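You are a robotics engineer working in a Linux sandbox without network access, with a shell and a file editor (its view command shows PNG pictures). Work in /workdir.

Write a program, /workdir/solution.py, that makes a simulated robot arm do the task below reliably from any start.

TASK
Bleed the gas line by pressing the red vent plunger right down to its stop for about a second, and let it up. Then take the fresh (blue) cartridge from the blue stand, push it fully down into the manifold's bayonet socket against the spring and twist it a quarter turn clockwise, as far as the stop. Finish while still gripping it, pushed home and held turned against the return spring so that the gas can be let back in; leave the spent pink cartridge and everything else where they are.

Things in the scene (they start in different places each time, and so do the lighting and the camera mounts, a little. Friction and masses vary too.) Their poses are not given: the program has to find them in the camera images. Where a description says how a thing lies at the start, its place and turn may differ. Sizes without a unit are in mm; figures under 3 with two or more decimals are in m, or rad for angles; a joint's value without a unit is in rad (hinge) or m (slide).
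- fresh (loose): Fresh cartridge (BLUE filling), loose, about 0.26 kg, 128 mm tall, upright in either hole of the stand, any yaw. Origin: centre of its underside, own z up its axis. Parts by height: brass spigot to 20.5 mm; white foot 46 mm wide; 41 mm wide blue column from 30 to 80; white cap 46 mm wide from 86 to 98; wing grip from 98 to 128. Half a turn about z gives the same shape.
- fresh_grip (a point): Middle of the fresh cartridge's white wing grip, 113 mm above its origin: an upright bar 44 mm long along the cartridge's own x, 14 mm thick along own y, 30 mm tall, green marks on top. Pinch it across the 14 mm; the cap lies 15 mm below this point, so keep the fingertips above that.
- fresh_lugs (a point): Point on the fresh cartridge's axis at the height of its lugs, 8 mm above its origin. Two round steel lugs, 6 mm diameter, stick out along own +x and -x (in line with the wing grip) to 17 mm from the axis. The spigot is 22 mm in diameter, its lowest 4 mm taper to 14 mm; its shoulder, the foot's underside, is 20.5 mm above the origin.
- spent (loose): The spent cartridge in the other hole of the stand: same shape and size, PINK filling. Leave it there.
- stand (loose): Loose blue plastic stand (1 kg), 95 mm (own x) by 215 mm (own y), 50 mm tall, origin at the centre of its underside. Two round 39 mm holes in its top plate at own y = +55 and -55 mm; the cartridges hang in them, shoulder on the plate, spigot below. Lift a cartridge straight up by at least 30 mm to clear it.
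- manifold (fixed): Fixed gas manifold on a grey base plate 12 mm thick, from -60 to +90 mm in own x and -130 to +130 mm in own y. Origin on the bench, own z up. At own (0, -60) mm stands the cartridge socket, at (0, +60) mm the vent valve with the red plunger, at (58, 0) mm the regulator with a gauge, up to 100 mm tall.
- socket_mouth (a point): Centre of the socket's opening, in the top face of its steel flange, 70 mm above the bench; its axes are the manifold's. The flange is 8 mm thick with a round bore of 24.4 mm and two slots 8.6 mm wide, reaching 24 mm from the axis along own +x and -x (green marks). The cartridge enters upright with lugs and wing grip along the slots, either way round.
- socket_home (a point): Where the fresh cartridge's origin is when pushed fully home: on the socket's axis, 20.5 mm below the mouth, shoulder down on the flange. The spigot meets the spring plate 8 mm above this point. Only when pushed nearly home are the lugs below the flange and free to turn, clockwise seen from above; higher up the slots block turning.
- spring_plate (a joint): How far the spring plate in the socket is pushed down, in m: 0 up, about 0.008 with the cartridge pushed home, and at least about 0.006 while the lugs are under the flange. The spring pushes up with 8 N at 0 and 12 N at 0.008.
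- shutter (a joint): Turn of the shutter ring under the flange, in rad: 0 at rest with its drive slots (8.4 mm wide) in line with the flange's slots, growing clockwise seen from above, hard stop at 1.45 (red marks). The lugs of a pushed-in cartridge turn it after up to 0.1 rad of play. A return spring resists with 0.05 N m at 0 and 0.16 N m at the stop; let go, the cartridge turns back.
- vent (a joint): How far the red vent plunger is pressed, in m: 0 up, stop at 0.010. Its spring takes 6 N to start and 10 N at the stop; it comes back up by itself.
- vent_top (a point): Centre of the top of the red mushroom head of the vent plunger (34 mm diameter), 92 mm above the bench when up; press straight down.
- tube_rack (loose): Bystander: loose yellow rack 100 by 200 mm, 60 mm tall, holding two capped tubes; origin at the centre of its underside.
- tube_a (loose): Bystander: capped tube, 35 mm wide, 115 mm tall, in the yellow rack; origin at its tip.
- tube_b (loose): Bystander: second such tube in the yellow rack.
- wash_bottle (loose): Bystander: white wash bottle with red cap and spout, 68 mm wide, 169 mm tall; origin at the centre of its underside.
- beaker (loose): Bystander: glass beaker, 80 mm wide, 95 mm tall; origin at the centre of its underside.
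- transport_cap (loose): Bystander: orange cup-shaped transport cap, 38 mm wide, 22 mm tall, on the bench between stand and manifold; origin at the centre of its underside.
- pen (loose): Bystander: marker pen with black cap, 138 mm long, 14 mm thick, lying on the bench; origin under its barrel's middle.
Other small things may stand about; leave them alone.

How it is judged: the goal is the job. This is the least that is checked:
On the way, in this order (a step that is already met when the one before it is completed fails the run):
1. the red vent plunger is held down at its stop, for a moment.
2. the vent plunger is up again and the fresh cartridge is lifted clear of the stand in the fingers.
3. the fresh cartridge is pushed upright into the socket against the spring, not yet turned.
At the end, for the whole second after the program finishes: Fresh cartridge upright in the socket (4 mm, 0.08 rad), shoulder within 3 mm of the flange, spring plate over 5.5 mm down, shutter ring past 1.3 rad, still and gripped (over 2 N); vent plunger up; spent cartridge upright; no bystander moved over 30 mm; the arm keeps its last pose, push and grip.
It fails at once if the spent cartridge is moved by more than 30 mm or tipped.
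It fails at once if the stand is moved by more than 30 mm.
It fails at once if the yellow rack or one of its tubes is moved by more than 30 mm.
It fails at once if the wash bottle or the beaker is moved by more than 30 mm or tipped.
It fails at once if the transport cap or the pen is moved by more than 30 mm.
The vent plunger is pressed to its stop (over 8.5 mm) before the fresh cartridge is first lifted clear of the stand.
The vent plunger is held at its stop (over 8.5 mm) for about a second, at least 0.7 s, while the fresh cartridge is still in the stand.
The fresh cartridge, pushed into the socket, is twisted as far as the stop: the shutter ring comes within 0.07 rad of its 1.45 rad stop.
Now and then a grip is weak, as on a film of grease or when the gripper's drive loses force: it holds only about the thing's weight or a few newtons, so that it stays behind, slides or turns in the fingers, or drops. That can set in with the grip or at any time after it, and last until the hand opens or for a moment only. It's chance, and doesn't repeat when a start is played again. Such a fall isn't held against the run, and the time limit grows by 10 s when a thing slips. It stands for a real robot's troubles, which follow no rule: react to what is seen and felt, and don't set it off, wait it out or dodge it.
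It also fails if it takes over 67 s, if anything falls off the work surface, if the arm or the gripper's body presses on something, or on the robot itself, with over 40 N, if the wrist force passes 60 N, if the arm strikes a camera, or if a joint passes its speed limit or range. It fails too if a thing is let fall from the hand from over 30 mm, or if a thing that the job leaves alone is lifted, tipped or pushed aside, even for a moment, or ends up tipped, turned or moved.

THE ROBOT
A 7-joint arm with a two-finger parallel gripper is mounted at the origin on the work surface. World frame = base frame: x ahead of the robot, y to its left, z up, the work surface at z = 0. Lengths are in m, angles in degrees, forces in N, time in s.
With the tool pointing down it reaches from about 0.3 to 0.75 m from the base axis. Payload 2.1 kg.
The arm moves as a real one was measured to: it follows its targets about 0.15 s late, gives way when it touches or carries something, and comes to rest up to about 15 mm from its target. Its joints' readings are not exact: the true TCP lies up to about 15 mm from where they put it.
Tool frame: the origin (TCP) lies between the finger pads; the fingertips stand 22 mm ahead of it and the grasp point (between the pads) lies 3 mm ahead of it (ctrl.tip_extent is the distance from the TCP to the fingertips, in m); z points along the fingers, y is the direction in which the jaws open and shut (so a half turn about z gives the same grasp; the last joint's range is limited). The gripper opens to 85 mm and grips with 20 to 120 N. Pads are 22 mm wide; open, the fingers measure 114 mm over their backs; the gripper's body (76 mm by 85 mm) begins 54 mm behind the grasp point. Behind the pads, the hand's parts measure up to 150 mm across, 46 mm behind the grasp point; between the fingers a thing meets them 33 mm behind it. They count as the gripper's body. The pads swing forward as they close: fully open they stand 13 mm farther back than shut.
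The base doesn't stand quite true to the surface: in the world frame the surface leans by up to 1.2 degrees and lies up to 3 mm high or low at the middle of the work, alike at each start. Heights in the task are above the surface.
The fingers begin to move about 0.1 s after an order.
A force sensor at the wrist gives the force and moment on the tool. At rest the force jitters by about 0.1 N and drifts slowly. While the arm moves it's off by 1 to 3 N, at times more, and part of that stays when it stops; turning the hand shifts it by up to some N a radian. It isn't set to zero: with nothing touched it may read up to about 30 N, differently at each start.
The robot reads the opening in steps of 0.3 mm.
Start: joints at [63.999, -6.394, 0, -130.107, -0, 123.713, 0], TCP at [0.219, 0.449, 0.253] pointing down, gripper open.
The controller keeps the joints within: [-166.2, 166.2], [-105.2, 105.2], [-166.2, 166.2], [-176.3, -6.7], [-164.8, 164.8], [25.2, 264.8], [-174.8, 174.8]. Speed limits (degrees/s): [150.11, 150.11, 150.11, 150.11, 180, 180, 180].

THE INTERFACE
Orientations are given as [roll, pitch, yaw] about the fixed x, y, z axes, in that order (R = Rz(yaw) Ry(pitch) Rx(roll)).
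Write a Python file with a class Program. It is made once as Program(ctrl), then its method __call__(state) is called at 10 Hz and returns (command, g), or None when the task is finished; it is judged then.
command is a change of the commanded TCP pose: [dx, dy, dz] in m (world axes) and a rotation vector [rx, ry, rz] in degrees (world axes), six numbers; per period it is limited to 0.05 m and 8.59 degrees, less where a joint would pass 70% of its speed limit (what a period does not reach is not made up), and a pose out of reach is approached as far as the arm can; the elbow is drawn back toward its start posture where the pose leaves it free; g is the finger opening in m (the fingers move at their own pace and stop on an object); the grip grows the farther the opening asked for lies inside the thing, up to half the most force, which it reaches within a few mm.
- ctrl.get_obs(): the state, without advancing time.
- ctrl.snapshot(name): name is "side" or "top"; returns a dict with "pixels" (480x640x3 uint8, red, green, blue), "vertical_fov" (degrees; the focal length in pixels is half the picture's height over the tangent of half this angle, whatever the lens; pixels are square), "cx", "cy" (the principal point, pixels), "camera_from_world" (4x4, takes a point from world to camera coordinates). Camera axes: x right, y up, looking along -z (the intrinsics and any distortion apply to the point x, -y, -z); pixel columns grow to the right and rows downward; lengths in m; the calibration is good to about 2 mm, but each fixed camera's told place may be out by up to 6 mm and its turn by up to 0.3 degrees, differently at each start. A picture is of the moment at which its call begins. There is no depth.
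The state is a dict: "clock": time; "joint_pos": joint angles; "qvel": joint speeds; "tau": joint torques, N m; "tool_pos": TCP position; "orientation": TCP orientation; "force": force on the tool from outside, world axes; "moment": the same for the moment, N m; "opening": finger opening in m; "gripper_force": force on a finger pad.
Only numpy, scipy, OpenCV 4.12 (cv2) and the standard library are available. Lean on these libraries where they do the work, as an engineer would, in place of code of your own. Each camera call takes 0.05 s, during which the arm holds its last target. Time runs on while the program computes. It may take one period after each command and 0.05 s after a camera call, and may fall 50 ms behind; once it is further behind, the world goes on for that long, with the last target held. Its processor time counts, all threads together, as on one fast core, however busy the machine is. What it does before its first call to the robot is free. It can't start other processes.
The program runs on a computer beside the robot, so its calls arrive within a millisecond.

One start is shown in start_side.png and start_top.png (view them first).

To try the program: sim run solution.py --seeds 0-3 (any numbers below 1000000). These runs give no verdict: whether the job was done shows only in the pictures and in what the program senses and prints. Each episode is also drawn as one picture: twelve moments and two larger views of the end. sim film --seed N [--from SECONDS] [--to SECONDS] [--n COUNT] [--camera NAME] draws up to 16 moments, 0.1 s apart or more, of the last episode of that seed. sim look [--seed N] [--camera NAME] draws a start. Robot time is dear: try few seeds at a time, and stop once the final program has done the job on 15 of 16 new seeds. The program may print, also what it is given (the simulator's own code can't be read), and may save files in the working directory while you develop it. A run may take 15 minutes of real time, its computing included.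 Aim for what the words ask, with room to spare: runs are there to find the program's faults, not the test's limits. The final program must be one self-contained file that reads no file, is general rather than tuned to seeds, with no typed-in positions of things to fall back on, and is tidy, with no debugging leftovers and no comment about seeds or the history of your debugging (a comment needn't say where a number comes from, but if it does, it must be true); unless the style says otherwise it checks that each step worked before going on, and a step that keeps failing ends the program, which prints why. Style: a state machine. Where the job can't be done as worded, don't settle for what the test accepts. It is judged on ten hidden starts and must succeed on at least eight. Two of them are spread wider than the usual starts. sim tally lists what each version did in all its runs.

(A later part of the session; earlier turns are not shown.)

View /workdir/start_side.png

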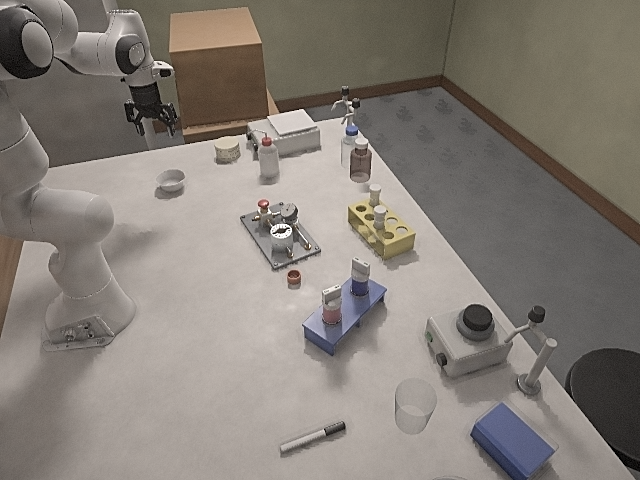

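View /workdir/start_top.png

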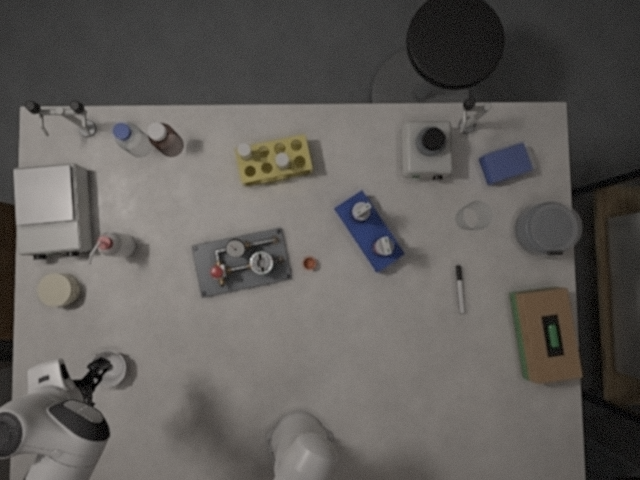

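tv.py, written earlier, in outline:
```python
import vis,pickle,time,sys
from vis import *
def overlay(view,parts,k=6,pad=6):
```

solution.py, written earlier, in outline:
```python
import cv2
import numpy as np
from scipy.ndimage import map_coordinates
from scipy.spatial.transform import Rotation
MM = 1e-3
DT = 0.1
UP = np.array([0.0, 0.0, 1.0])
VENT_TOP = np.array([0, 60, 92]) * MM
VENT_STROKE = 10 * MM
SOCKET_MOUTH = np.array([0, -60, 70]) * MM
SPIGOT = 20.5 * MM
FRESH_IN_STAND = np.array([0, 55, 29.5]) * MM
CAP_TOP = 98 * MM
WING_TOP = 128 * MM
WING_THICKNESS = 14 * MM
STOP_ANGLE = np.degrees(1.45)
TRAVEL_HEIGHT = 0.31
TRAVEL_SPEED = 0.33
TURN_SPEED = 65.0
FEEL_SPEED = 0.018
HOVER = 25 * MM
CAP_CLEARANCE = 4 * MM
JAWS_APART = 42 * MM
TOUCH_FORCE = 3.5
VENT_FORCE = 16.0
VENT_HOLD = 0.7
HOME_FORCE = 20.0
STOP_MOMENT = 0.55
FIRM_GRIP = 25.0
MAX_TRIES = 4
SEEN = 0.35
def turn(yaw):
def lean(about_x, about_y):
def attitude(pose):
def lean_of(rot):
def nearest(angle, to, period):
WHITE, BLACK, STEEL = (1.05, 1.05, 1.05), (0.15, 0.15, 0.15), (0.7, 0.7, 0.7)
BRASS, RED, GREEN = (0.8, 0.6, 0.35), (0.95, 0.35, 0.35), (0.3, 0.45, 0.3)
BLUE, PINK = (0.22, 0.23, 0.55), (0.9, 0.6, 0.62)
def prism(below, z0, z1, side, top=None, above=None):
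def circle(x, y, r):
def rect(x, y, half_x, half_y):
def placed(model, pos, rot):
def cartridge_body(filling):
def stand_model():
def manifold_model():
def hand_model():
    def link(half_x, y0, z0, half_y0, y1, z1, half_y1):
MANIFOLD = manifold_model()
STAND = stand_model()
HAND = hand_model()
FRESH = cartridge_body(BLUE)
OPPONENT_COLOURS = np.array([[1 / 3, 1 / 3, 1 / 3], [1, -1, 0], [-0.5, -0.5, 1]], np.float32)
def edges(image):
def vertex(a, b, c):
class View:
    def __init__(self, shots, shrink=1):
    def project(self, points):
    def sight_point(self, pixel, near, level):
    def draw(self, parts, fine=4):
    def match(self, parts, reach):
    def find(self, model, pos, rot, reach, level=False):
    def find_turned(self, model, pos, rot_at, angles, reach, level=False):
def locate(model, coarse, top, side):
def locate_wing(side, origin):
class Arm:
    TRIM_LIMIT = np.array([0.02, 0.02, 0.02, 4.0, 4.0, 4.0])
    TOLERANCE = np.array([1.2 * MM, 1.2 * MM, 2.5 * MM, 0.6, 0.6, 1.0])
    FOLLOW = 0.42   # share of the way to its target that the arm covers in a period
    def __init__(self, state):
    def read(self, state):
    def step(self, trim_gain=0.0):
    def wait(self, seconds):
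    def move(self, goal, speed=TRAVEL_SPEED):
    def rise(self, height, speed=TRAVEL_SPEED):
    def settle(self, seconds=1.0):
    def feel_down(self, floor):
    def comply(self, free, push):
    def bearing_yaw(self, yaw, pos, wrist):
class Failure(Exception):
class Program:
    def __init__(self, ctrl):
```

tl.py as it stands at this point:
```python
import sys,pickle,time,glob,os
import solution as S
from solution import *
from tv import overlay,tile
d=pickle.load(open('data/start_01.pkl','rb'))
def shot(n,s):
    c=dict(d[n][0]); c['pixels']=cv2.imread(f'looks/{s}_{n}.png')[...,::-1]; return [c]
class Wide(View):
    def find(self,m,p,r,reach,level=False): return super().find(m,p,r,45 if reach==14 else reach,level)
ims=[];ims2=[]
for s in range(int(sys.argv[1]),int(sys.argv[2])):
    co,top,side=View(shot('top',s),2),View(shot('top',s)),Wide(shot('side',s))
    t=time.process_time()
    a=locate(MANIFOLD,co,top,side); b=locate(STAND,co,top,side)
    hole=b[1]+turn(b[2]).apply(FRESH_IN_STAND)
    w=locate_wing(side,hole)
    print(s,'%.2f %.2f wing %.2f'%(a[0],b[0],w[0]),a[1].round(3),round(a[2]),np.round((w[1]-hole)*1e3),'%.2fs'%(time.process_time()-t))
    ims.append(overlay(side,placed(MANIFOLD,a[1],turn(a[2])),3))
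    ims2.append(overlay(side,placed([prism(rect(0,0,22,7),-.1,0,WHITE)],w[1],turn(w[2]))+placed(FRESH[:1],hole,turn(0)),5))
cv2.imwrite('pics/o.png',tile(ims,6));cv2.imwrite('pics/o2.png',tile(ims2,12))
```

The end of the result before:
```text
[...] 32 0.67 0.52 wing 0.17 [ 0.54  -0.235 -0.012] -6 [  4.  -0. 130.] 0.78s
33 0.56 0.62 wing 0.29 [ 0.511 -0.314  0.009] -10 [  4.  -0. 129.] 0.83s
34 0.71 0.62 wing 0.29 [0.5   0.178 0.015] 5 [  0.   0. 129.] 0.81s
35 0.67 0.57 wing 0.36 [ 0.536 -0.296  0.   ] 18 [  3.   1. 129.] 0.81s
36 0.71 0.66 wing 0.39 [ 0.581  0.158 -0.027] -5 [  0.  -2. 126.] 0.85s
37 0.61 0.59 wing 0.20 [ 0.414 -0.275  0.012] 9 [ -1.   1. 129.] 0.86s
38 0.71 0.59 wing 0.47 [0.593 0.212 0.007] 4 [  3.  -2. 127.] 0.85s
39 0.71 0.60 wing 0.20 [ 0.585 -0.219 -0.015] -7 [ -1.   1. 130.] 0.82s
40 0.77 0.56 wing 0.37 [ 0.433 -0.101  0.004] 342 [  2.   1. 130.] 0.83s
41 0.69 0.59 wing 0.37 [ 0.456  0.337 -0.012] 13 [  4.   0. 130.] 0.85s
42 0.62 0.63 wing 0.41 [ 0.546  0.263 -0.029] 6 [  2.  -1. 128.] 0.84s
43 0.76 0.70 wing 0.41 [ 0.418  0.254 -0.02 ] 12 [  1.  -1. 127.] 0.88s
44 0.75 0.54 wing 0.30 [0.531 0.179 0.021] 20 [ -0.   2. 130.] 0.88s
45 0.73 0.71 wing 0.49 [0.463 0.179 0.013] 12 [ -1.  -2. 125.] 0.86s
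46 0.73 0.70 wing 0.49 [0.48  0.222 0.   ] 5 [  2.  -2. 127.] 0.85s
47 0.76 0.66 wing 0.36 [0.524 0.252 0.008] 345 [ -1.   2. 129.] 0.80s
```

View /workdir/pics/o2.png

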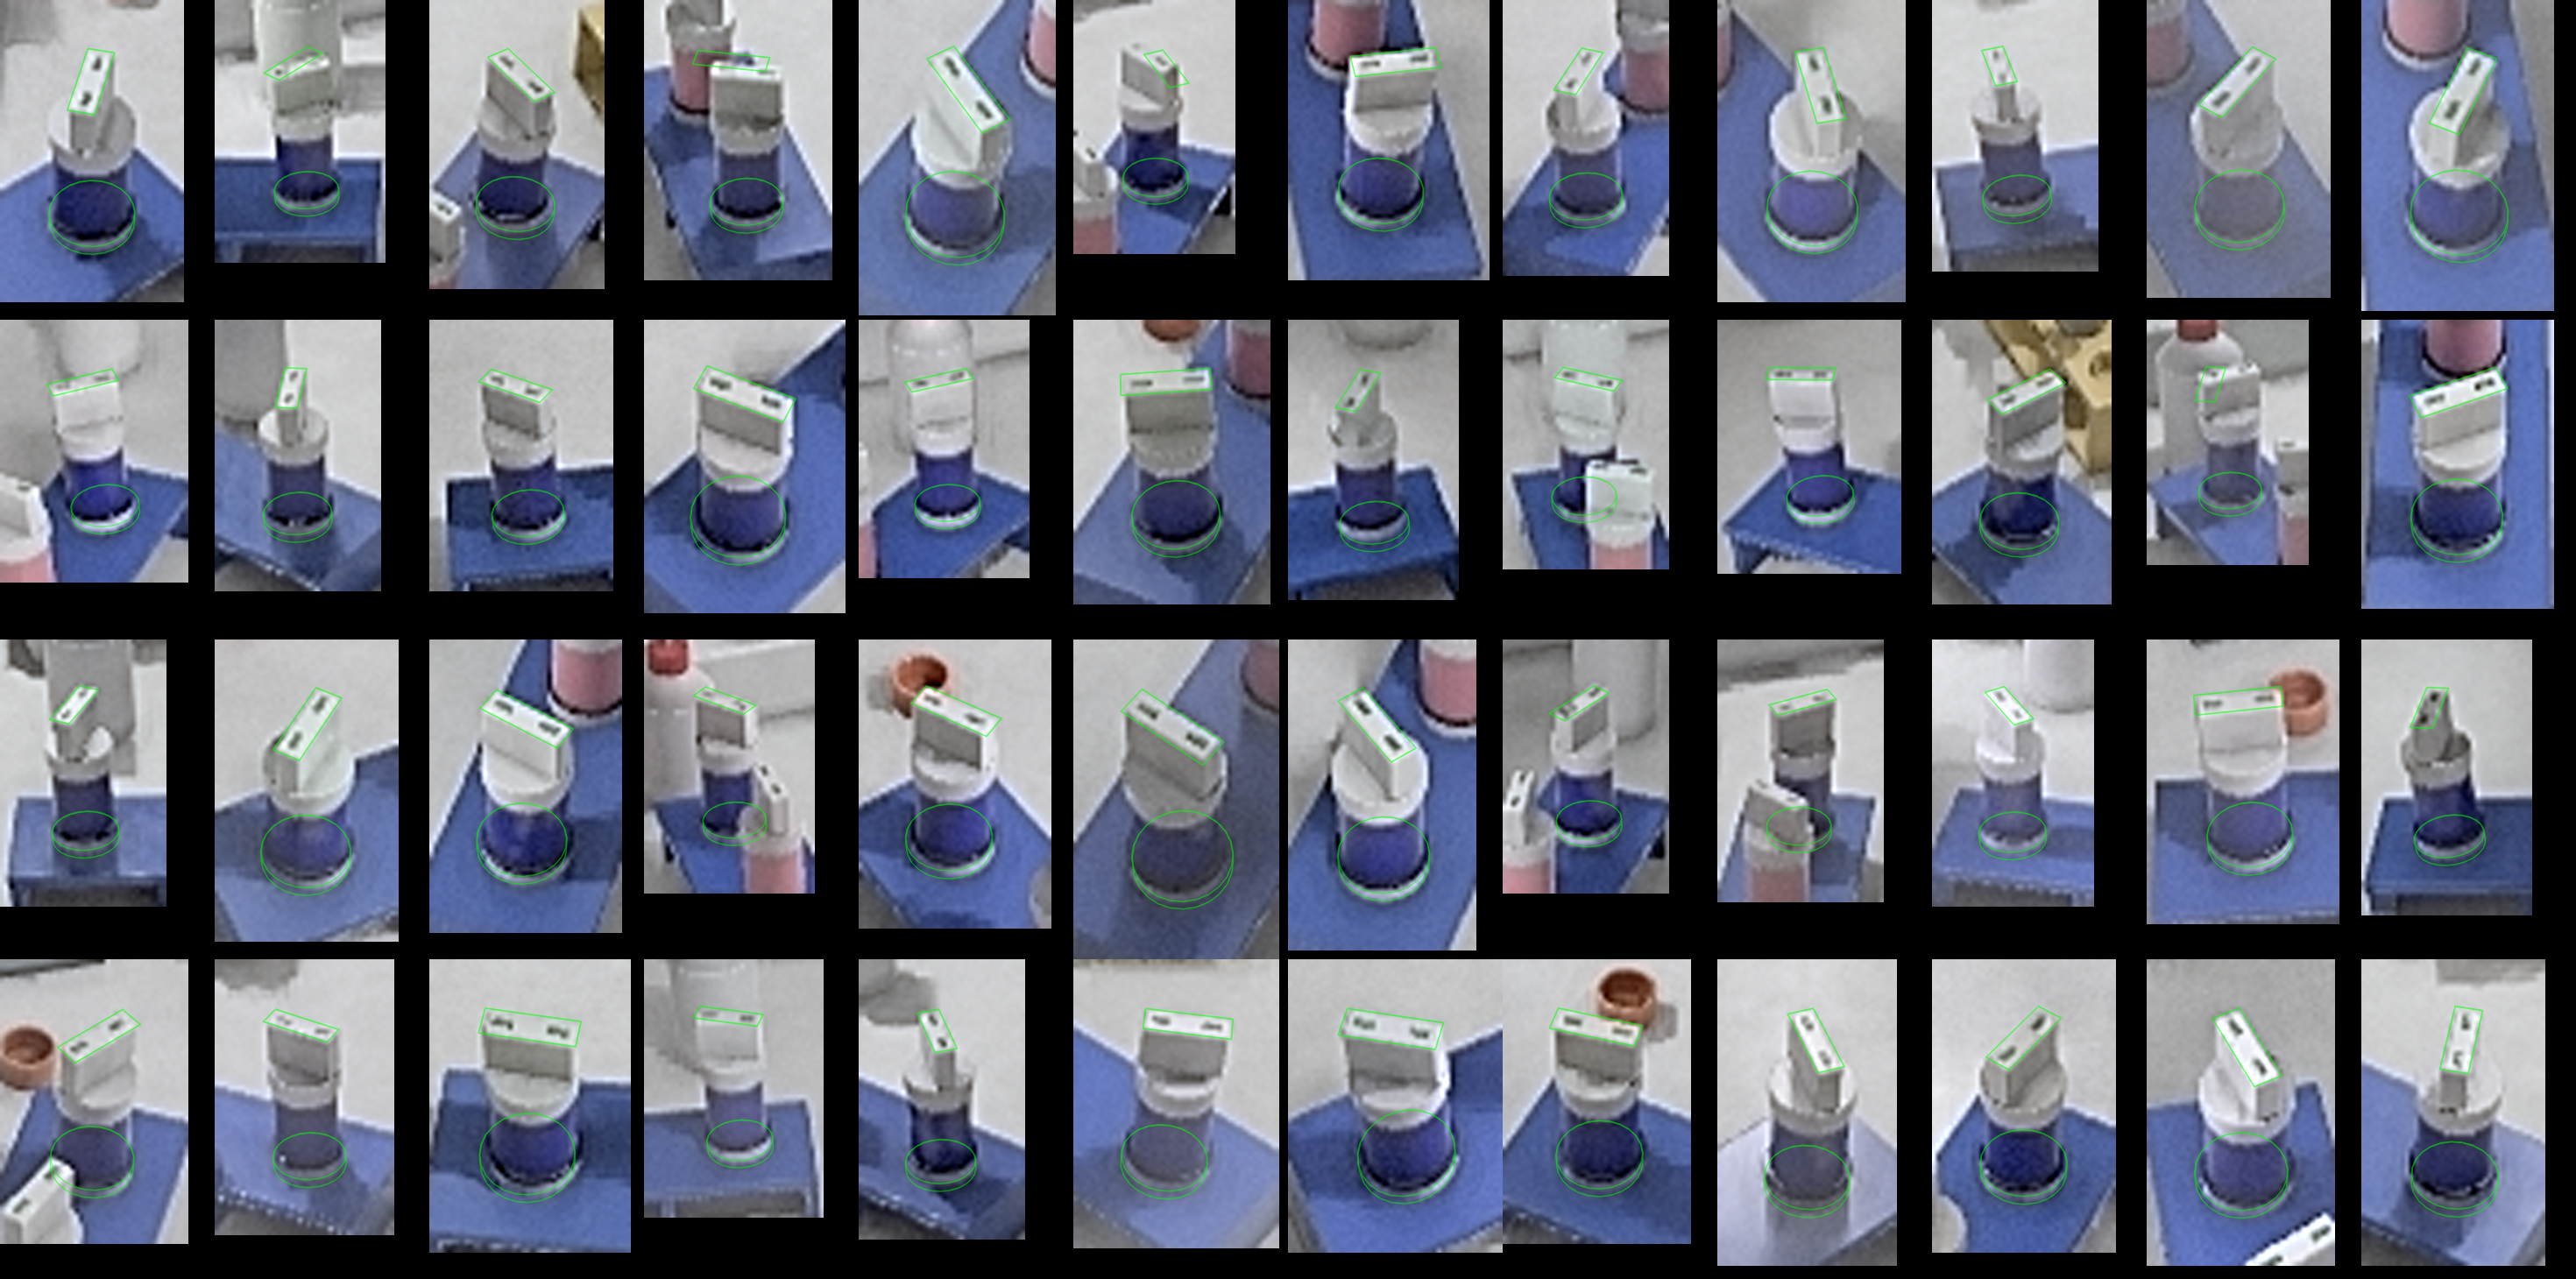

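```bash
cd /workdir; cat > tw.py <<'E'
import sys,pickle,time,glob,os
from solution import *
from tv import overlay,tile
d=pickle.load(open('data/start_01.pkl','rb'))
def shot(n,s):
    c=dict(d[n][0]); c['pixels']=cv2.imread(f'looks/{s}_{n}.png')[...,::-1]; return [c]
class Wide(View):
    def find(self,m,p,r,reach,level=False): return super().find(m,p,r,45 if reach==14 else reach,level)
if not os.path.exists('data/holes.pkl'):
    H=[]
    for s in range(48):
        co,top,side=View(shot('top',s),2),View(shot('top',s)),Wide(shot('side',s))
        b=locate(STAND,co,top,side); t=top.find(STAND,b[1]*[1,1,0],turn(b[2]),40,True)[1]
        H.append([p+turn(b[2]).apply(FRESH_IN_STAND) for p in (b[1],t)])
    pickle.dump(H,open('data/holes.pkl','wb'))
H=pickle.load(open('data/holes.pkl','rb'))
yaws=np.arange(0,180,3)
def curve(v,origin,R,around,g):
    top = origin + WING_TOP * UP
    mark = [(10, 0), (13, 0), (16, 0)]
    points = np.c_[mark + around, np.zeros(3+len(around))] * MM
    pixels = np.array([[v.project(top + turn(yaw + half).apply(points)) for half in (0, 180)] for yaw in yaws])
    shifts = np.mgrid[-R:R+.1:1 / 3, -R:R+.1:1 / 3].reshape(2, -1).T
    pixels = pixels + shifts[:, None, None, None]
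    ng = v.image @ np.float32([(1-g)/2, g, (1-g)/2])
    values = map_coordinates(ng, [pixels[..., 1], pixels[..., 0]], order=1)
    rim = values[..., 3:]
    contrast = (rim.min(-1) + rim.mean(-1)) / 2 - values[..., :3].mean(-1)
    sc=(contrast.min(-1) + contrast.mean(-1)) / 2
    return sc.max(0), shifts[sc.argmax(0)]
A=[(2, 0), (10, 5), (16, 5), (10, -5), (16, -5), (21, 0)]
B=[(0,0),(3,0),(13,5.5),(13,-5.5)]
ims=[]
def rep(c):
    j=c.argmax(); far=np.abs((yaws-yaws[j]+90)%180-90)>25
    return '%3d %.2f/%.2f'%(yaws[j],c[j],c[far].max())
for s in range(48):
    top,side=View(shot('top',s)),View(shot('side',s))
    ss,ps=side.find(FRESH,H[s][0],turn(0),4); st,pt=top.find(FRESH,H[s][1],turn(0),3,True)
    c1,sh=curve(side,ps,5/3,A,-.5); c2,sh2=curve(top,H[s][1],4/3,B,-1.5); c3,_=curve(side,ps,5/3,B,-1.5)
    j=(c1+c2).argmax()
    print(s,'%.2f'%ss,np.round((ps-H[s][0])*1e3),rep(c1),'|',rep(c3),'|',rep(c2),'|',rep(c1+c2),sh[j].round(1),sh2[j].round(1))
    w=side.sight_point(side.project(ps+WING_TOP*UP)+sh[j],ps+WING_TOP*UP,False)
    ims.append(overlay(side,placed([prism(rect(0,0,22,7),-.1,0,WHITE)],w,turn(yaws[j]))+placed(FRESH[:1],ps,turn(0)),4))
cv2.imwrite('pics/o2.png',tile(ims,12))
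E
python3 tw.py
```

```text
0 0.50 [1. 1. 1.]  60 0.53/0.05 |  60 0.55/0.19 |  60 0.10/0.08 |  60 0.63/0.13 [-0.   0.3] [ 0.  -0.3]
1 0.44 [0. 3. 4.]  36 0.10/0.07 |  36 0.14/0.12 |   9 0.12/0.10 |   9 0.19/0.16 [-1.   1.7] [-0.3 -1. ]
2 0.51 [-4.  4.  3.] 105 0.41/0.12 | 105 0.42/0.18 | 105 0.10/0.07 | 105 0.51/0.14 [0.7 1.7] [1. 0.]
3 0.39 [ 3. -0.  0.]   6 0.11/0.11 | 132 0.21/0.20 |   0 0.07/0.07 |   6 0.16/0.16 [-0.   1.3] [1. 1.]
4 0.30 [ 5. -1.  1.]  81 0.33/0.28 |  81 0.37/0.37 |  51 0.10/0.10 |  81 0.42/0.31 [-0.7  0.7] [0. 1.]
5 0.65 [-2.  4.  4.] 114 0.13/0.06 | 114 0.16/0.07 |  96 0.13/0.11 | 114 0.25/0.14 [-0.3  1.3] [1.3 0. ]
6 0.29 [ 8. -3.  0.] 171 0.22/0.14 | 147 0.37/0.23 | 177 0.12/0.09 | 171 0.34/0.23 [-1.7 -0. ] [0.3 0. ]
7 0.31 [-9. -2. -4.]  84 0.07/0.06 |  81 0.08/0.07 |  75 0.09/0.08 |  81 0.15/0.11 [ 1.  -1.3] [-1.   1.3]
8 0.22 [ 7. -1.  1.] 102 0.27/0.10 | 105 0.43/0.15 |  84 0.08/0.08 | 102 0.34/0.14 [-1.7  1. ] [ 0.  -1.3]
9 0.50 [1. 5. 6.]  93 0.17/0.06 |  93 0.22/0.06 | 138 0.16/0.08 |  93 0.22/0.16 [1.  1.7] [-0.7  0. ]
10 0.15 [ 2. -2. -1.]  39 0.39/0.16 |  39 0.43/0.26 | 159 0.07/0.07 |  39 0.44/0.21 [-0. -0.] [0.  1.3]
11 0.27 [-0.  1.  1.]  45 0.33/0.10 |  45 0.47/0.20 |  48 0.12/0.07 |  48 0.44/0.15 [-1.   1.7] [-1.3 -1.3]
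12 0.40 [-6.  4.  4.] 153 0.10/0.10 |   3 0.17/0.15 |   0 0.09/0.08 | 153 0.18/0.18 [1.  0.3] [-0.7 -1. ]
13 0.52 [2. 2. 3.]  69 0.25/0.10 |  69 0.23/0.19 | 114 0.14/0.09 |  69 0.33/0.21 [0.7 1. ] [0.  1.3]
14 0.39 [1. 3. 3.] 135 0.33/0.08 | 135 0.35/0.10 | 132 0.10/0.06 | 135 0.42/0.11 [0.3 1.3] [0.3 1.3]
15 0.38 [-1.  1.  1.] 138 0.42/0.13 | 138 0.42/0.26 | 138 0.12/0.10 | 138 0.54/0.19 [1.7 1.7] [-0.3  0. ]
16 0.39 [-1.  2.  3.]   6 0.19/0.07 |   6 0.25/0.06 |   6 0.08/0.06 |   6 0.27/0.07 [0.3 1.7] [-0.3 -0.7]
17 0.42 [2. 0. 1.] 168 0.26/0.14 |   9 0.32/0.17 | 168 0.08/0.07 | 168 0.34/0.21 [-0.7  0.3] [-0.7  0.7]
18 0.36 [-2.  7.  8.]  57 0.08/0.04 |  60 0.19/0.07 | 105 0.11/0.09 | 105 0.13/0.13 [-0.3 -1.7] [-1.3  1.3]
19 0.31 [ 4. -2. -2.] 141 0.29/0.07 | 141 0.30/0.10 | 147 0.07/0.06 | 141 0.34/0.09 [0.7 0.3] [ 1. -1.]
20 0.42 [1. 2. 2.] 162 0.17/0.05 | 162 0.20/0.05 | 132 0.08/0.07 | 159 0.23/0.13 [-0.3  1. ] [1.3 0.7]
21 0.54 [0. 3. 3.]  18 0.25/0.22 |  18 0.30/0.20 | 174 0.11/0.07 | 174 0.34/0.31 [-0.7 -0. ] [-0.3 -1. ]
22 0.44 [2. 1. 2.]   6 0.05/0.05 |  42 0.10/0.10 |   6 0.12/0.08 |   6 0.17/0.12 [0.7 0.7] [-0.3 -0.3]
23 0.44 [-0.  1.  1.]  27 0.35/0.31 | 162 0.52/0.48 |   3 0.09/0.09 |  27 0.44/0.31 [-0.   0.7] [-1.3  0. ]
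24 0.54 [1. 3. 4.]  51 0.17/0.13 |  54 0.26/0.18 | 102 0.17/0.12 |  30 0.29/0.23 [-1.3  1. ] [ 0.7 -1.3]
25 0.41 [-0.  2.  1.]  45 0.44/0.08 |  45 0.45/0.08 |  96 0.09/0.07 |  45 0.51/0.12 [0.7 1.7] [0. 0.]
26 0.40 [ 5. -2. -0.] 129 0.40/0.18 | 129 0.50/0.36 |  72 0.11/0.10 | 129 0.49/0.28 [-1.7  1.7] [0. 1.]
27 0.50 [1. 0. 0.] 129 0.15/0.06 | 129 0.19/0.09 |  45 0.13/0.12 | 129 0.27/0.15 [-0.7  0.3] [-0.7  0.7]
28 0.36 [1. 2. 1.] 135 0.18/0.15 | 108 0.30/0.28 | 132 0.15/0.09 | 135 0.32/0.22 [1.7 1.7] [-0.7 -1. ]
29 0.31 [-1.  2.  1.] 126 0.45/0.13 | 126 0.49/0.21 | 129 0.13/0.05 | 126 0.55/0.19 [-0.  1.] [-1.3  1. ]
30 0.34 [-5.  3.  1.] 108 0.65/0.15 | 108 0.70/0.25 | 108 0.12/0.09 | 108 0.77/0.24 [ 1.7 -0. ] [-0.3  0. ]
31 0.41 [-2.  2.  2.]  33 0.13/0.04 |  36 0.21/0.13 |  36 0.13/0.09 |  36 0.25/0.11 [0.3 1.7] [ 0.7 -1.3]
32 0.32 [ 3. -0.  1.]   9 0.17/0.10 |   9 0.17/0.13 | 105 0.09/0.07 |  12 0.21/0.11 [ 0.3 -0.3] [-0.3  0.7]
33 0.40 [3. 5. 7.]  84 0.09/0.05 | 135 0.09/0.08 | 150 0.12/0.08 |  78 0.14/0.13 [-1.3 -1.7] [-1.  -1.3]
34 0.27 [-1.  2.  2.] 168 0.29/0.06 | 171 0.36/0.07 | 174 0.10/0.07 | 171 0.39/0.13 [0.7 1. ] [ 0.7 -1.3]
35 0.42 [2. 5. 6.]  69 0.17/0.07 |  69 0.15/0.10 |  66 0.10/0.07 |  66 0.26/0.14 [0.7 1.7] [-0.3  0. ]
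36 0.31 [ 6. -1.  1.]  21 0.23/0.05 |  21 0.28/0.08 |  51 0.09/0.08 |  21 0.29/0.14 [-1.7  1.7] [ 1.3 -1. ]
37 0.40 [-1.  1.  1.] 138 0.21/0.13 | 138 0.22/0.17 | 114 0.11/0.10 | 138 0.29/0.22 [ 0.3 -0. ] [-0.7 -1.3]
38 0.34 [-4.  3.  1.] 153 0.13/0.06 | 153 0.24/0.07 | 174 0.12/0.10 | 153 0.23/0.16 [1.7 1.3] [0.7 0.3]
39 0.35 [-1.  5.  5.] 150 0.19/0.05 | 153 0.22/0.06 | 129 0.13/0.12 | 153 0.29/0.18 [0.3 1.7] [ 1.3 -0.3]
40 0.54 [2. 4. 6.]  90 0.37/0.16 |  90 0.49/0.25 |  90 0.14/0.10 |  90 0.50/0.23 [0.3 1.7] [-0.3 -0.3]
41 0.38 [2. 2. 2.] 153 0.37/0.09 | 153 0.45/0.16 |  18 0.20/0.10 | 153 0.47/0.22 [1.3 0.7] [0. 0.]
42 0.38 [1. 1. 1.] 150 0.41/0.08 | 150 0.50/0.12 | 150 0.10/0.10 | 150 0.51/0.18 [0.7 0.7] [1.3 0.7]
43 0.49 [3. 1. 2.] 144 0.41/0.23 | 168 0.37/0.30 | 147 0.14/0.10 | 147 0.54/0.27 [-0.7  1.7] [0.3 0.3]
44 0.66 [0. 1. 1.]  90 0.30/0.10 | 108 0.35/0.19 |  63 0.11/0.11 |  90 0.41/0.18 [-0.3 -0.3] [ 0.3 -0.7]
45 0.36 [0. 1. 1.]  39 0.32/0.08 |  39 0.38/0.08 |  36 0.11/0.08 |  39 0.42/0.12 [-0.   1.7] [-0.3  0.3]
46 0.31 [ 5. -1.  0.]  99 0.51/0.11 |  99 0.56/0.21 |  54 0.15/0.13 |  99 0.63/0.23 [-1.   1.3] [1.  0.7]
47 0.61 [-1.  3.  2.]  60 0.36/0.07 |  60 0.41/0.11 |  60 0.12/0.08 |  60 0.49/0.13 [-0.   0.7] [-0.7  0.7]
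```

```bash
cd /workdir; cat > tw2.py <<'E'
import sys,pickle,time,glob,os
from solution import *
from tv import overlay,tile
d=pickle.load(open('data/start_01.pkl','rb'))
def shot(n,s):
    c=dict(d[n][0]); c['pixels']=cv2.imread(f'looks/{s}_{n}.png')[...,::-1]; return [c]
H=pickle.load(open('data/holes.pkl','rb'))
yaws=np.arange(0,180,4)
truth=dict(enumerate([60,9,105,165,81,114,171,66,102,93,39,45,0,69,135,138,6,168,57,141,162,18,15,27]))
def curve(v,origin,g,depth,cut,blur):
    top=origin+WING_TOP*UP
    # channel 0: top, 1: marks, 2: long sides; ends are all zero
    bg=(1,1,1)
    ng=v.image@np.float32([(1-g)/2,g,(1-g)/2])
    if blur: ng=cv2.GaussianBlur(ng,(0,0),blur)
    shifts=np.mgrid[-3:3.1:1/3,-3:3.1:1/3].reshape(2,-1).T
    out=[]
    for y in yaws:
        cov=[]
        base=[prism(rect(0,0,22,7),-depth,0,(0,0,1),(0,0,0))]
        marks=[prism(rect(x,0,5,2),0,.2,(0,1,0)) for x in (-13,13)]
        im,c=v.draw(placed(base+marks,top,turn(y)))
        if blur: im=cv2.GaussianBlur(im,(0,0),blur)
        m=im[...,0]<cut
        vv,uu=np.nonzero(m)
        bgc=im[m][:,0]
        A=np.c_[np.ones(len(vv)),bgc,im[m][:,2]-bgc,im[m][:,1]-bgc]
        Y=map_coordinates(ng,[vv[:,None]+c[1]+shifts[:,1],uu[:,None]+c[0]+shifts[:,0]],order=1)
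        co=np.linalg.pinv(A)@Y
        res=((Y-A@co)**2).mean(0)
        se=np.sqrt(np.linalg.inv(A.T@A)[3,3]*(res+.02**2))
        out.append(-co[3]/se)
    out=np.array(out)
    return out.max(1),shifts[out.argmax(1)]
V=[View(shot('side',s)) for s in range(48)]
def run(*a,show=False):
    ms=[];ims=[];bad=[]
    for s in range(48):
        c,sh=curve(V[s],H[s][0],*a); j=c.argmax()
        far=np.abs((yaws-yaws[j]+90)%180-90)>25
        ms.append(c[j]/c[far].max())
        if s in truth and abs((yaws[j]-truth[s]+90)%180-90)>15: bad.append((s,int(yaws[j])))
        if show:
            print(s,yaws[j],c[j].round(1),c[far].max().round(1),sh[j].round(1))
            t=H[s][0]+WING_TOP*UP; w=V[s].sight_point(V[s].project(t)+sh[j],t,False)
            ims.append(overlay(V[s],placed([prism(rect(0,0,22,7),-.1,0,WHITE)],w,turn(yaws[j])),7,8))
    print(a,np.sort(ms)[:8].round(2),np.median(ms).round(2),bad)
    if show: cv2.imwrite('pics/o2.png',tile(ims,10))
if __name__=='__main__':
  for g in (.33,-.5,-1.5):
    for depth in (8,25):
        for cut in (.1,.6):
            run(g,depth,cut,.5)
E
python3 tw2.py
```

```text
(0.33, 8, 0.1, 0.5) [1.02 1.3  1.33 1.37 1.41 1.43 1.44 1.48] 2.35 [(3, 76), (4, 100), (8, 84), (23, 4)]
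(0.33, 8, 0.6, 0.5) [1.01 1.11 1.15 1.17 1.18 1.21 1.26 1.26] 1.78 [(3, 84), (4, 100), (8, 84), (23, 4)]
(0.33, 25, 0.1, 0.5) [1.03 1.04 1.09 1.09 1.12 1.12 1.23 1.35] 2.12 [(1, 84), (3, 64), (4, 100), (8, 84), (23, 4)]
(0.33, 25, 0.6, 0.5) [1.01 1.06 1.06 1.07 1.08 1.08 1.08 1.08] 1.63 [(1, 76), (3, 84), (4, 100), (8, 80), (23, 4)]
(-0.5, 8, 0.1, 0.5) [1.07 1.32 1.34 1.38 1.44 1.45 1.46 1.49] 2.41 [(4, 100), (8, 84), (23, 4)]
(-0.5, 8, 0.6, 0.5) [1.01 1.1  1.16 1.19 1.19 1.25 1.26 1.26] 1.8 [(3, 84), (4, 100), (8, 84), (23, 4)]
(-0.5, 25, 0.1, 0.5) [1.03 1.03 1.09 1.12 1.12 1.16 1.24 1.38] 2.15 [(1, 84), (3, 64), (4, 100), (8, 84), (23, 4)]
(-0.5, 25, 0.6, 0.5) [1.01 1.03 1.06 1.06 1.06 1.09 1.1  1.11] 1.63 [(1, 76), (3, 84), (4, 100), (8, 84), (23, 4)]
(-1.5, 8, 0.1, 0.5) [1.14 1.34 1.39 1.4  1.43 1.46 1.47 1.56] 2.4 [(4, 100), (8, 84), (23, 4)]
(-1.5, 8, 0.6, 0.5) [1.03 1.17 1.18 1.22 1.23 1.23 1.31 1.31] 1.89 [(3, 84), (4, 100), (8, 84), (23, 4)]
(-1.5, 25, 0.1, 0.5) [1.01 1.02 1.09 1.09 1.16 1.19 1.25 1.42] 2.19 [(1, 84), (3, 64), (4, 100), (8, 84), (23, 4)]
(-1.5, 25, 0.6, 0.5) [1.01 1.03 1.03 1.05 1.06 1.08 1.14 1.14] 1.73 [(1, 76), (3, 84), (4, 100), (8, 84), (23, 4)]
```

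```bash
cd /workdir; python3 - <<'E'
from tw2 import *
truth.update({4:100,8:84,23:4})
for a in [(-1.5,4,.1,.5),(-1.5,6,.1,0),(-3,6,.1,.5),(-1.5,6,.05,.7)]: run(*a)
t=time.process_time(); run(-1.5,6,.1,.5,show=True); print((time.process_time()-t)/48)
E
```

View /workdir/pics/o2.png

```text
(-1.5, 4, 0.1, 0.5) [1.14 1.18 1.31 1.44 1.5  1.72 1.73 1.78] 2.73 [(3, 84)]
Traceback (most recent call last):
  File "<stdin>", line 3, in <module>
  File "/workdir/tw2.py", line 39, in run
    c,sh=curve(V[s],H[s][0],*a); j=c.argmax()
         ~~~~~^^^^^^^^^^^^^^^^^
  File "/workdir/tw2.py", line 31, in curve
    se=np.sqrt(np.linalg.inv(A.T@A)[3,3]*(res+.02**2))
               ~~~~~~~~~~~~~^^^^^^^
numpy.linalg.LinAlgError: Singular matrix
```

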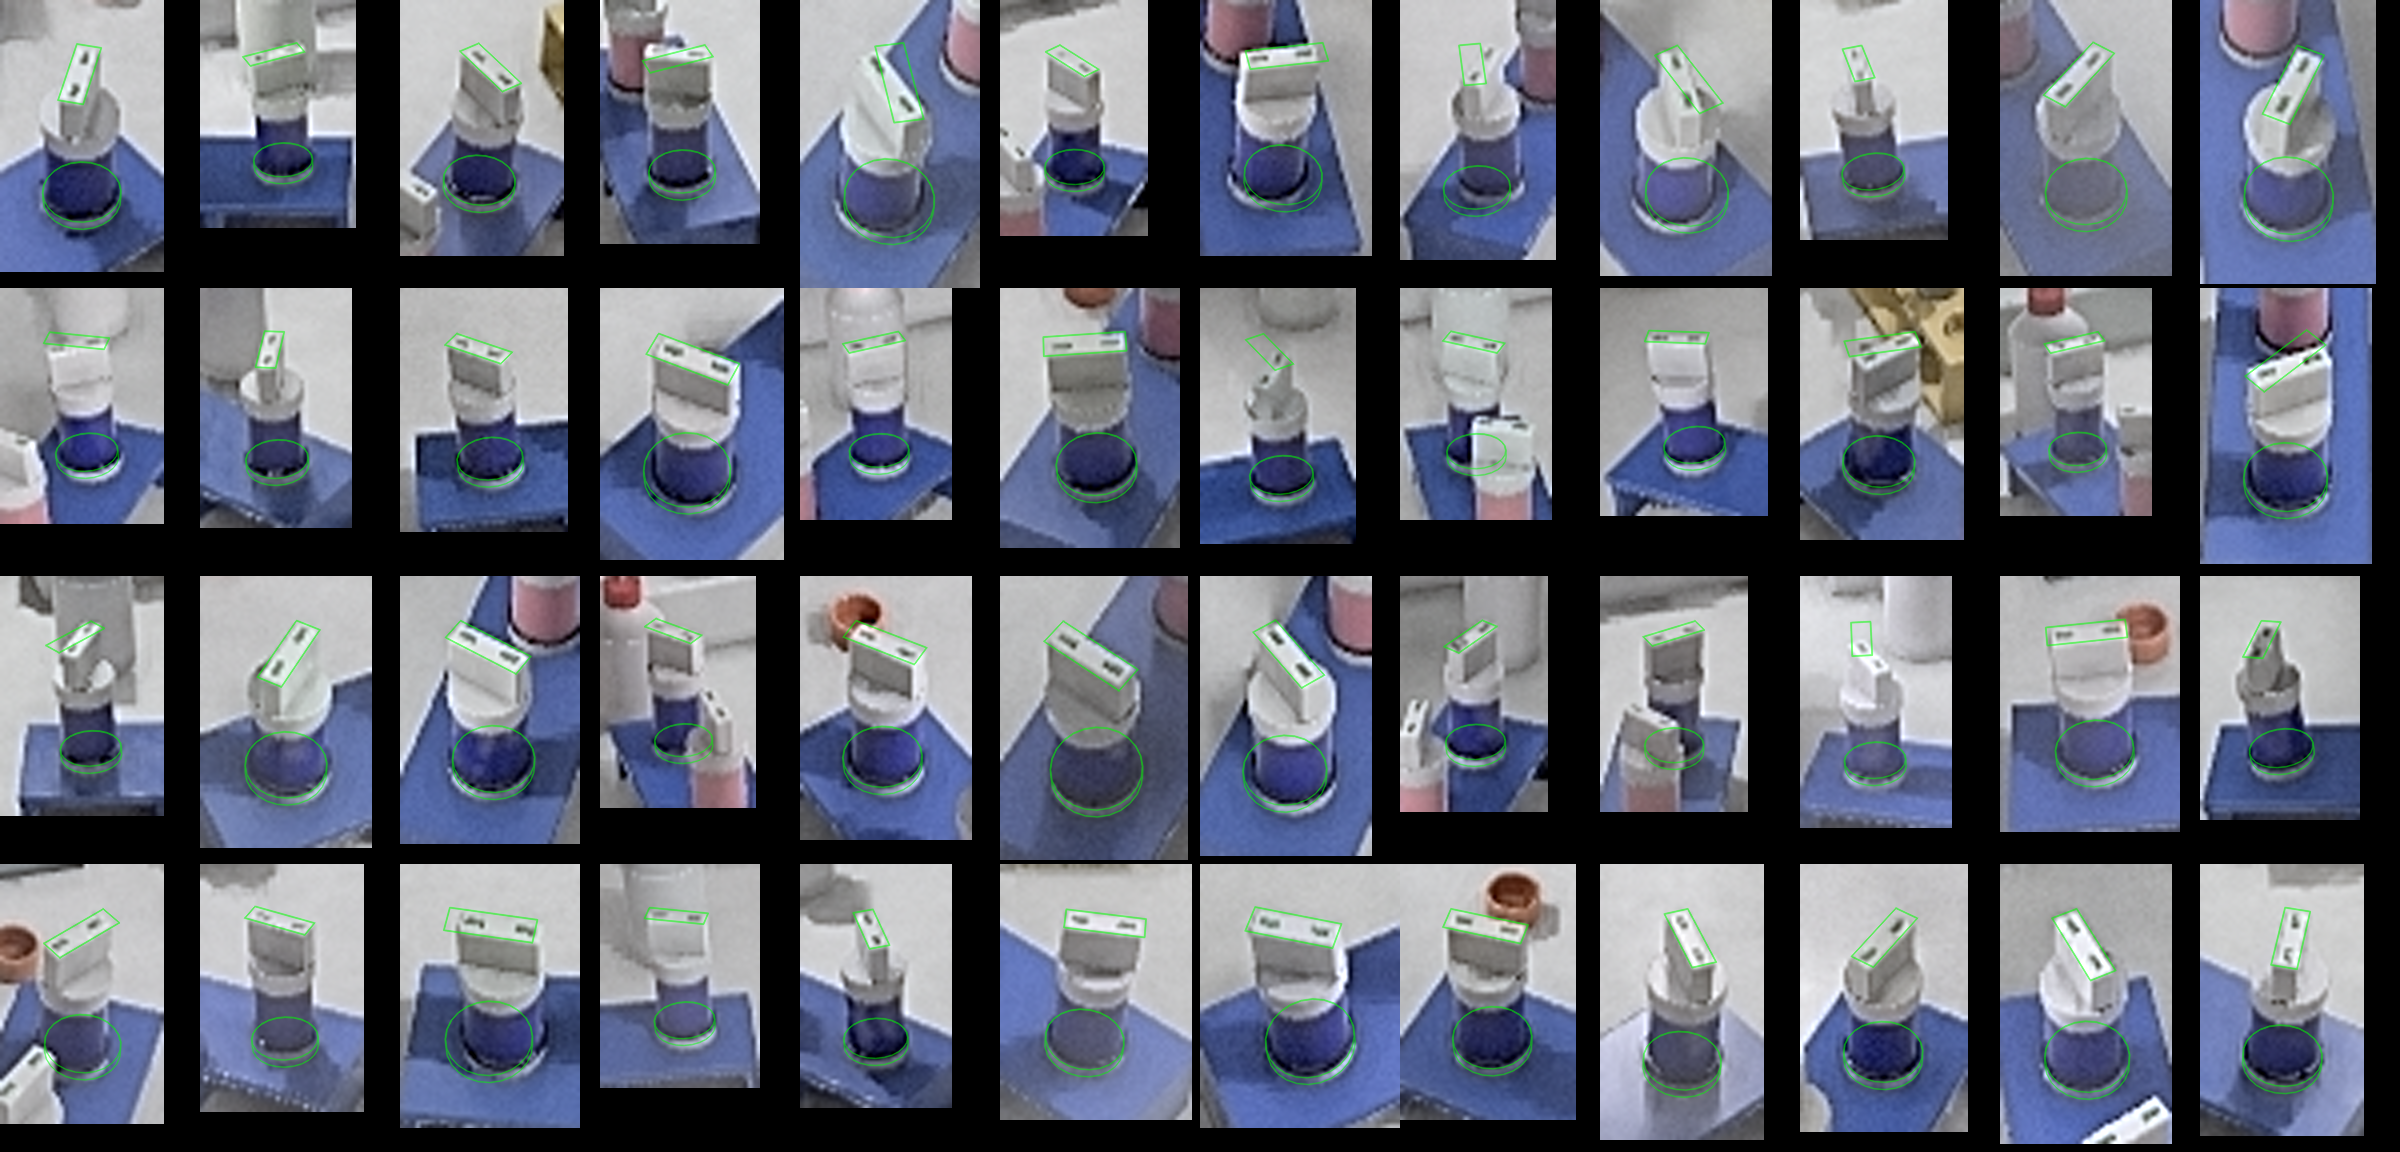

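```bash
cd /workdir; sed -i 's/np.linalg.inv(A.T@A)\[3,3\]/(np.linalg.pinv(A)[3]**2).sum()/' tw2.py; python3 - <<'E'
from tw2 import *
truth.update({4:100,8:84,23:4})
for a in [(-1.5,7,.1,0),(-3,7,.1,.5),(-1.5,7,.05,.6),(-1.5,7,.2,.5)]: run(*a)
t=time.process_time(); run(-2,7,.1,.5,show=True); print((time.process_time()-t)/48)
E
```

View /workdir/pics/o2.png

```text
(-1.5, 7, 0.1, 0) [1.05 1.14 1.46 1.48 1.54 1.54 1.55 1.6 ] 2.26 [(3, 64)]
(-3, 7, 0.1, 0.5) [1.17 1.36 1.43 1.45 1.49 1.5  1.56 1.62] 2.54 []
(-1.5, 7, 0.05, 0.6) [1.03 1.05 1.32 1.33 1.36 1.4  1.51 1.62] 2.56 [(1, 80), (3, 76)]
(-1.5, 7, 0.2, 0.5) [1.08 1.36 1.37 1.46 1.49 1.49 1.52 1.73] 2.37 []
0 60 18.8 7.1 [ 0.3 -0.3]
1 12 7.1 4.9 [-0.7  0. ]
2 108 16.4 4.6 [-1.   0.3]
3 156 5.3 4.6 [ 1.3 -0.3]
4 100 19.2 7.3 [-0.3  0.7]
5 112 5.3 3.8 [-1.7 -0.3]
6 172 12.9 6.2 [1.3 0. ]
7 56 9.2 6.0 [0.3 1. ]
8 84 24.8 8.6 [0. 1.]
9 88 9.8 3.9 [ 0.7 -0.7]
10 40 20.2 5.6 [1.3 1. ]
11 44 15.1 6.7 [-1.3  1. ]
12 0 14.3 5.2 [-1.7  0. ]
13 72 7.7 3.9 [ 0.7 -0.3]
14 136 9.2 4.4 [ 0.3 -0.3]
15 140 17.6 6.2 [1.7 1. ]
16 4 12.6 6.4 [-0.3  0.7]
17 168 14.2 5.6 [0.3 0. ]
18 56 15.3 4.9 [-1.3 -1. ]
19 144 18.0 5.8 [2. 1.]
20 164 11.3 6.2 [-0.3  0. ]
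21 16 14.1 6.4 [ 0.  -0.3]
22 4 13.6 5.8 [1.3 0. ]
23 4 20.1 5.9 [0.7 1.3]
24 56 12.7 6.6 [0. 0.]
25 44 19.6 6.0 [0.7 0. ]
26 132 22.1 5.7 [0.7 1.7]
27 132 4.8 3.5 [-0.7  0. ]
28 132 11.1 6.2 [2.3 1. ]
29 128 21.8 5.9 [-1.  -0.7]
30 108 21.5 6.2 [-0.7 -0.3]
31 32 9.1 6.3 [-0.3  1. ]
32 8 6.2 4.0 [ 1.  -0.3]
33 104 8.1 5.1 [ 1.3 -0.3]
34 172 19.9 7.6 [-0.3  0. ]
35 68 8.2 4.1 [ 0.7 -0.3]
36 20 14.3 7.2 [0.3 1.3]
37 140 13.0 4.2 [0.3 0. ]
38 152 26.0 5.9 [1.7 0.7]
39 152 11.8 5.8 [-0.3 -0.7]
40 88 16.4 4.9 [ 0.7 -1. ]
41 152 27.6 5.1 [ 1.3 -1. ]
42 152 24.3 6.9 [1.7 0. ]
43 148 18.0 5.2 [0.7 0.3]
44 88 17.0 4.8 [ 0.  -0.7]
45 36 24.4 5.4 [-0.7  2. ]
46 100 20.6 6.9 [1.3 1. ]
47 60 15.4 7.3 [-0.7 -0.7]
(-2, 7, 0.1, 0.5) [1.13 1.38 1.41 1.44 1.47 1.54 1.55 1.58] 2.59 []
0.05964357997916666
```

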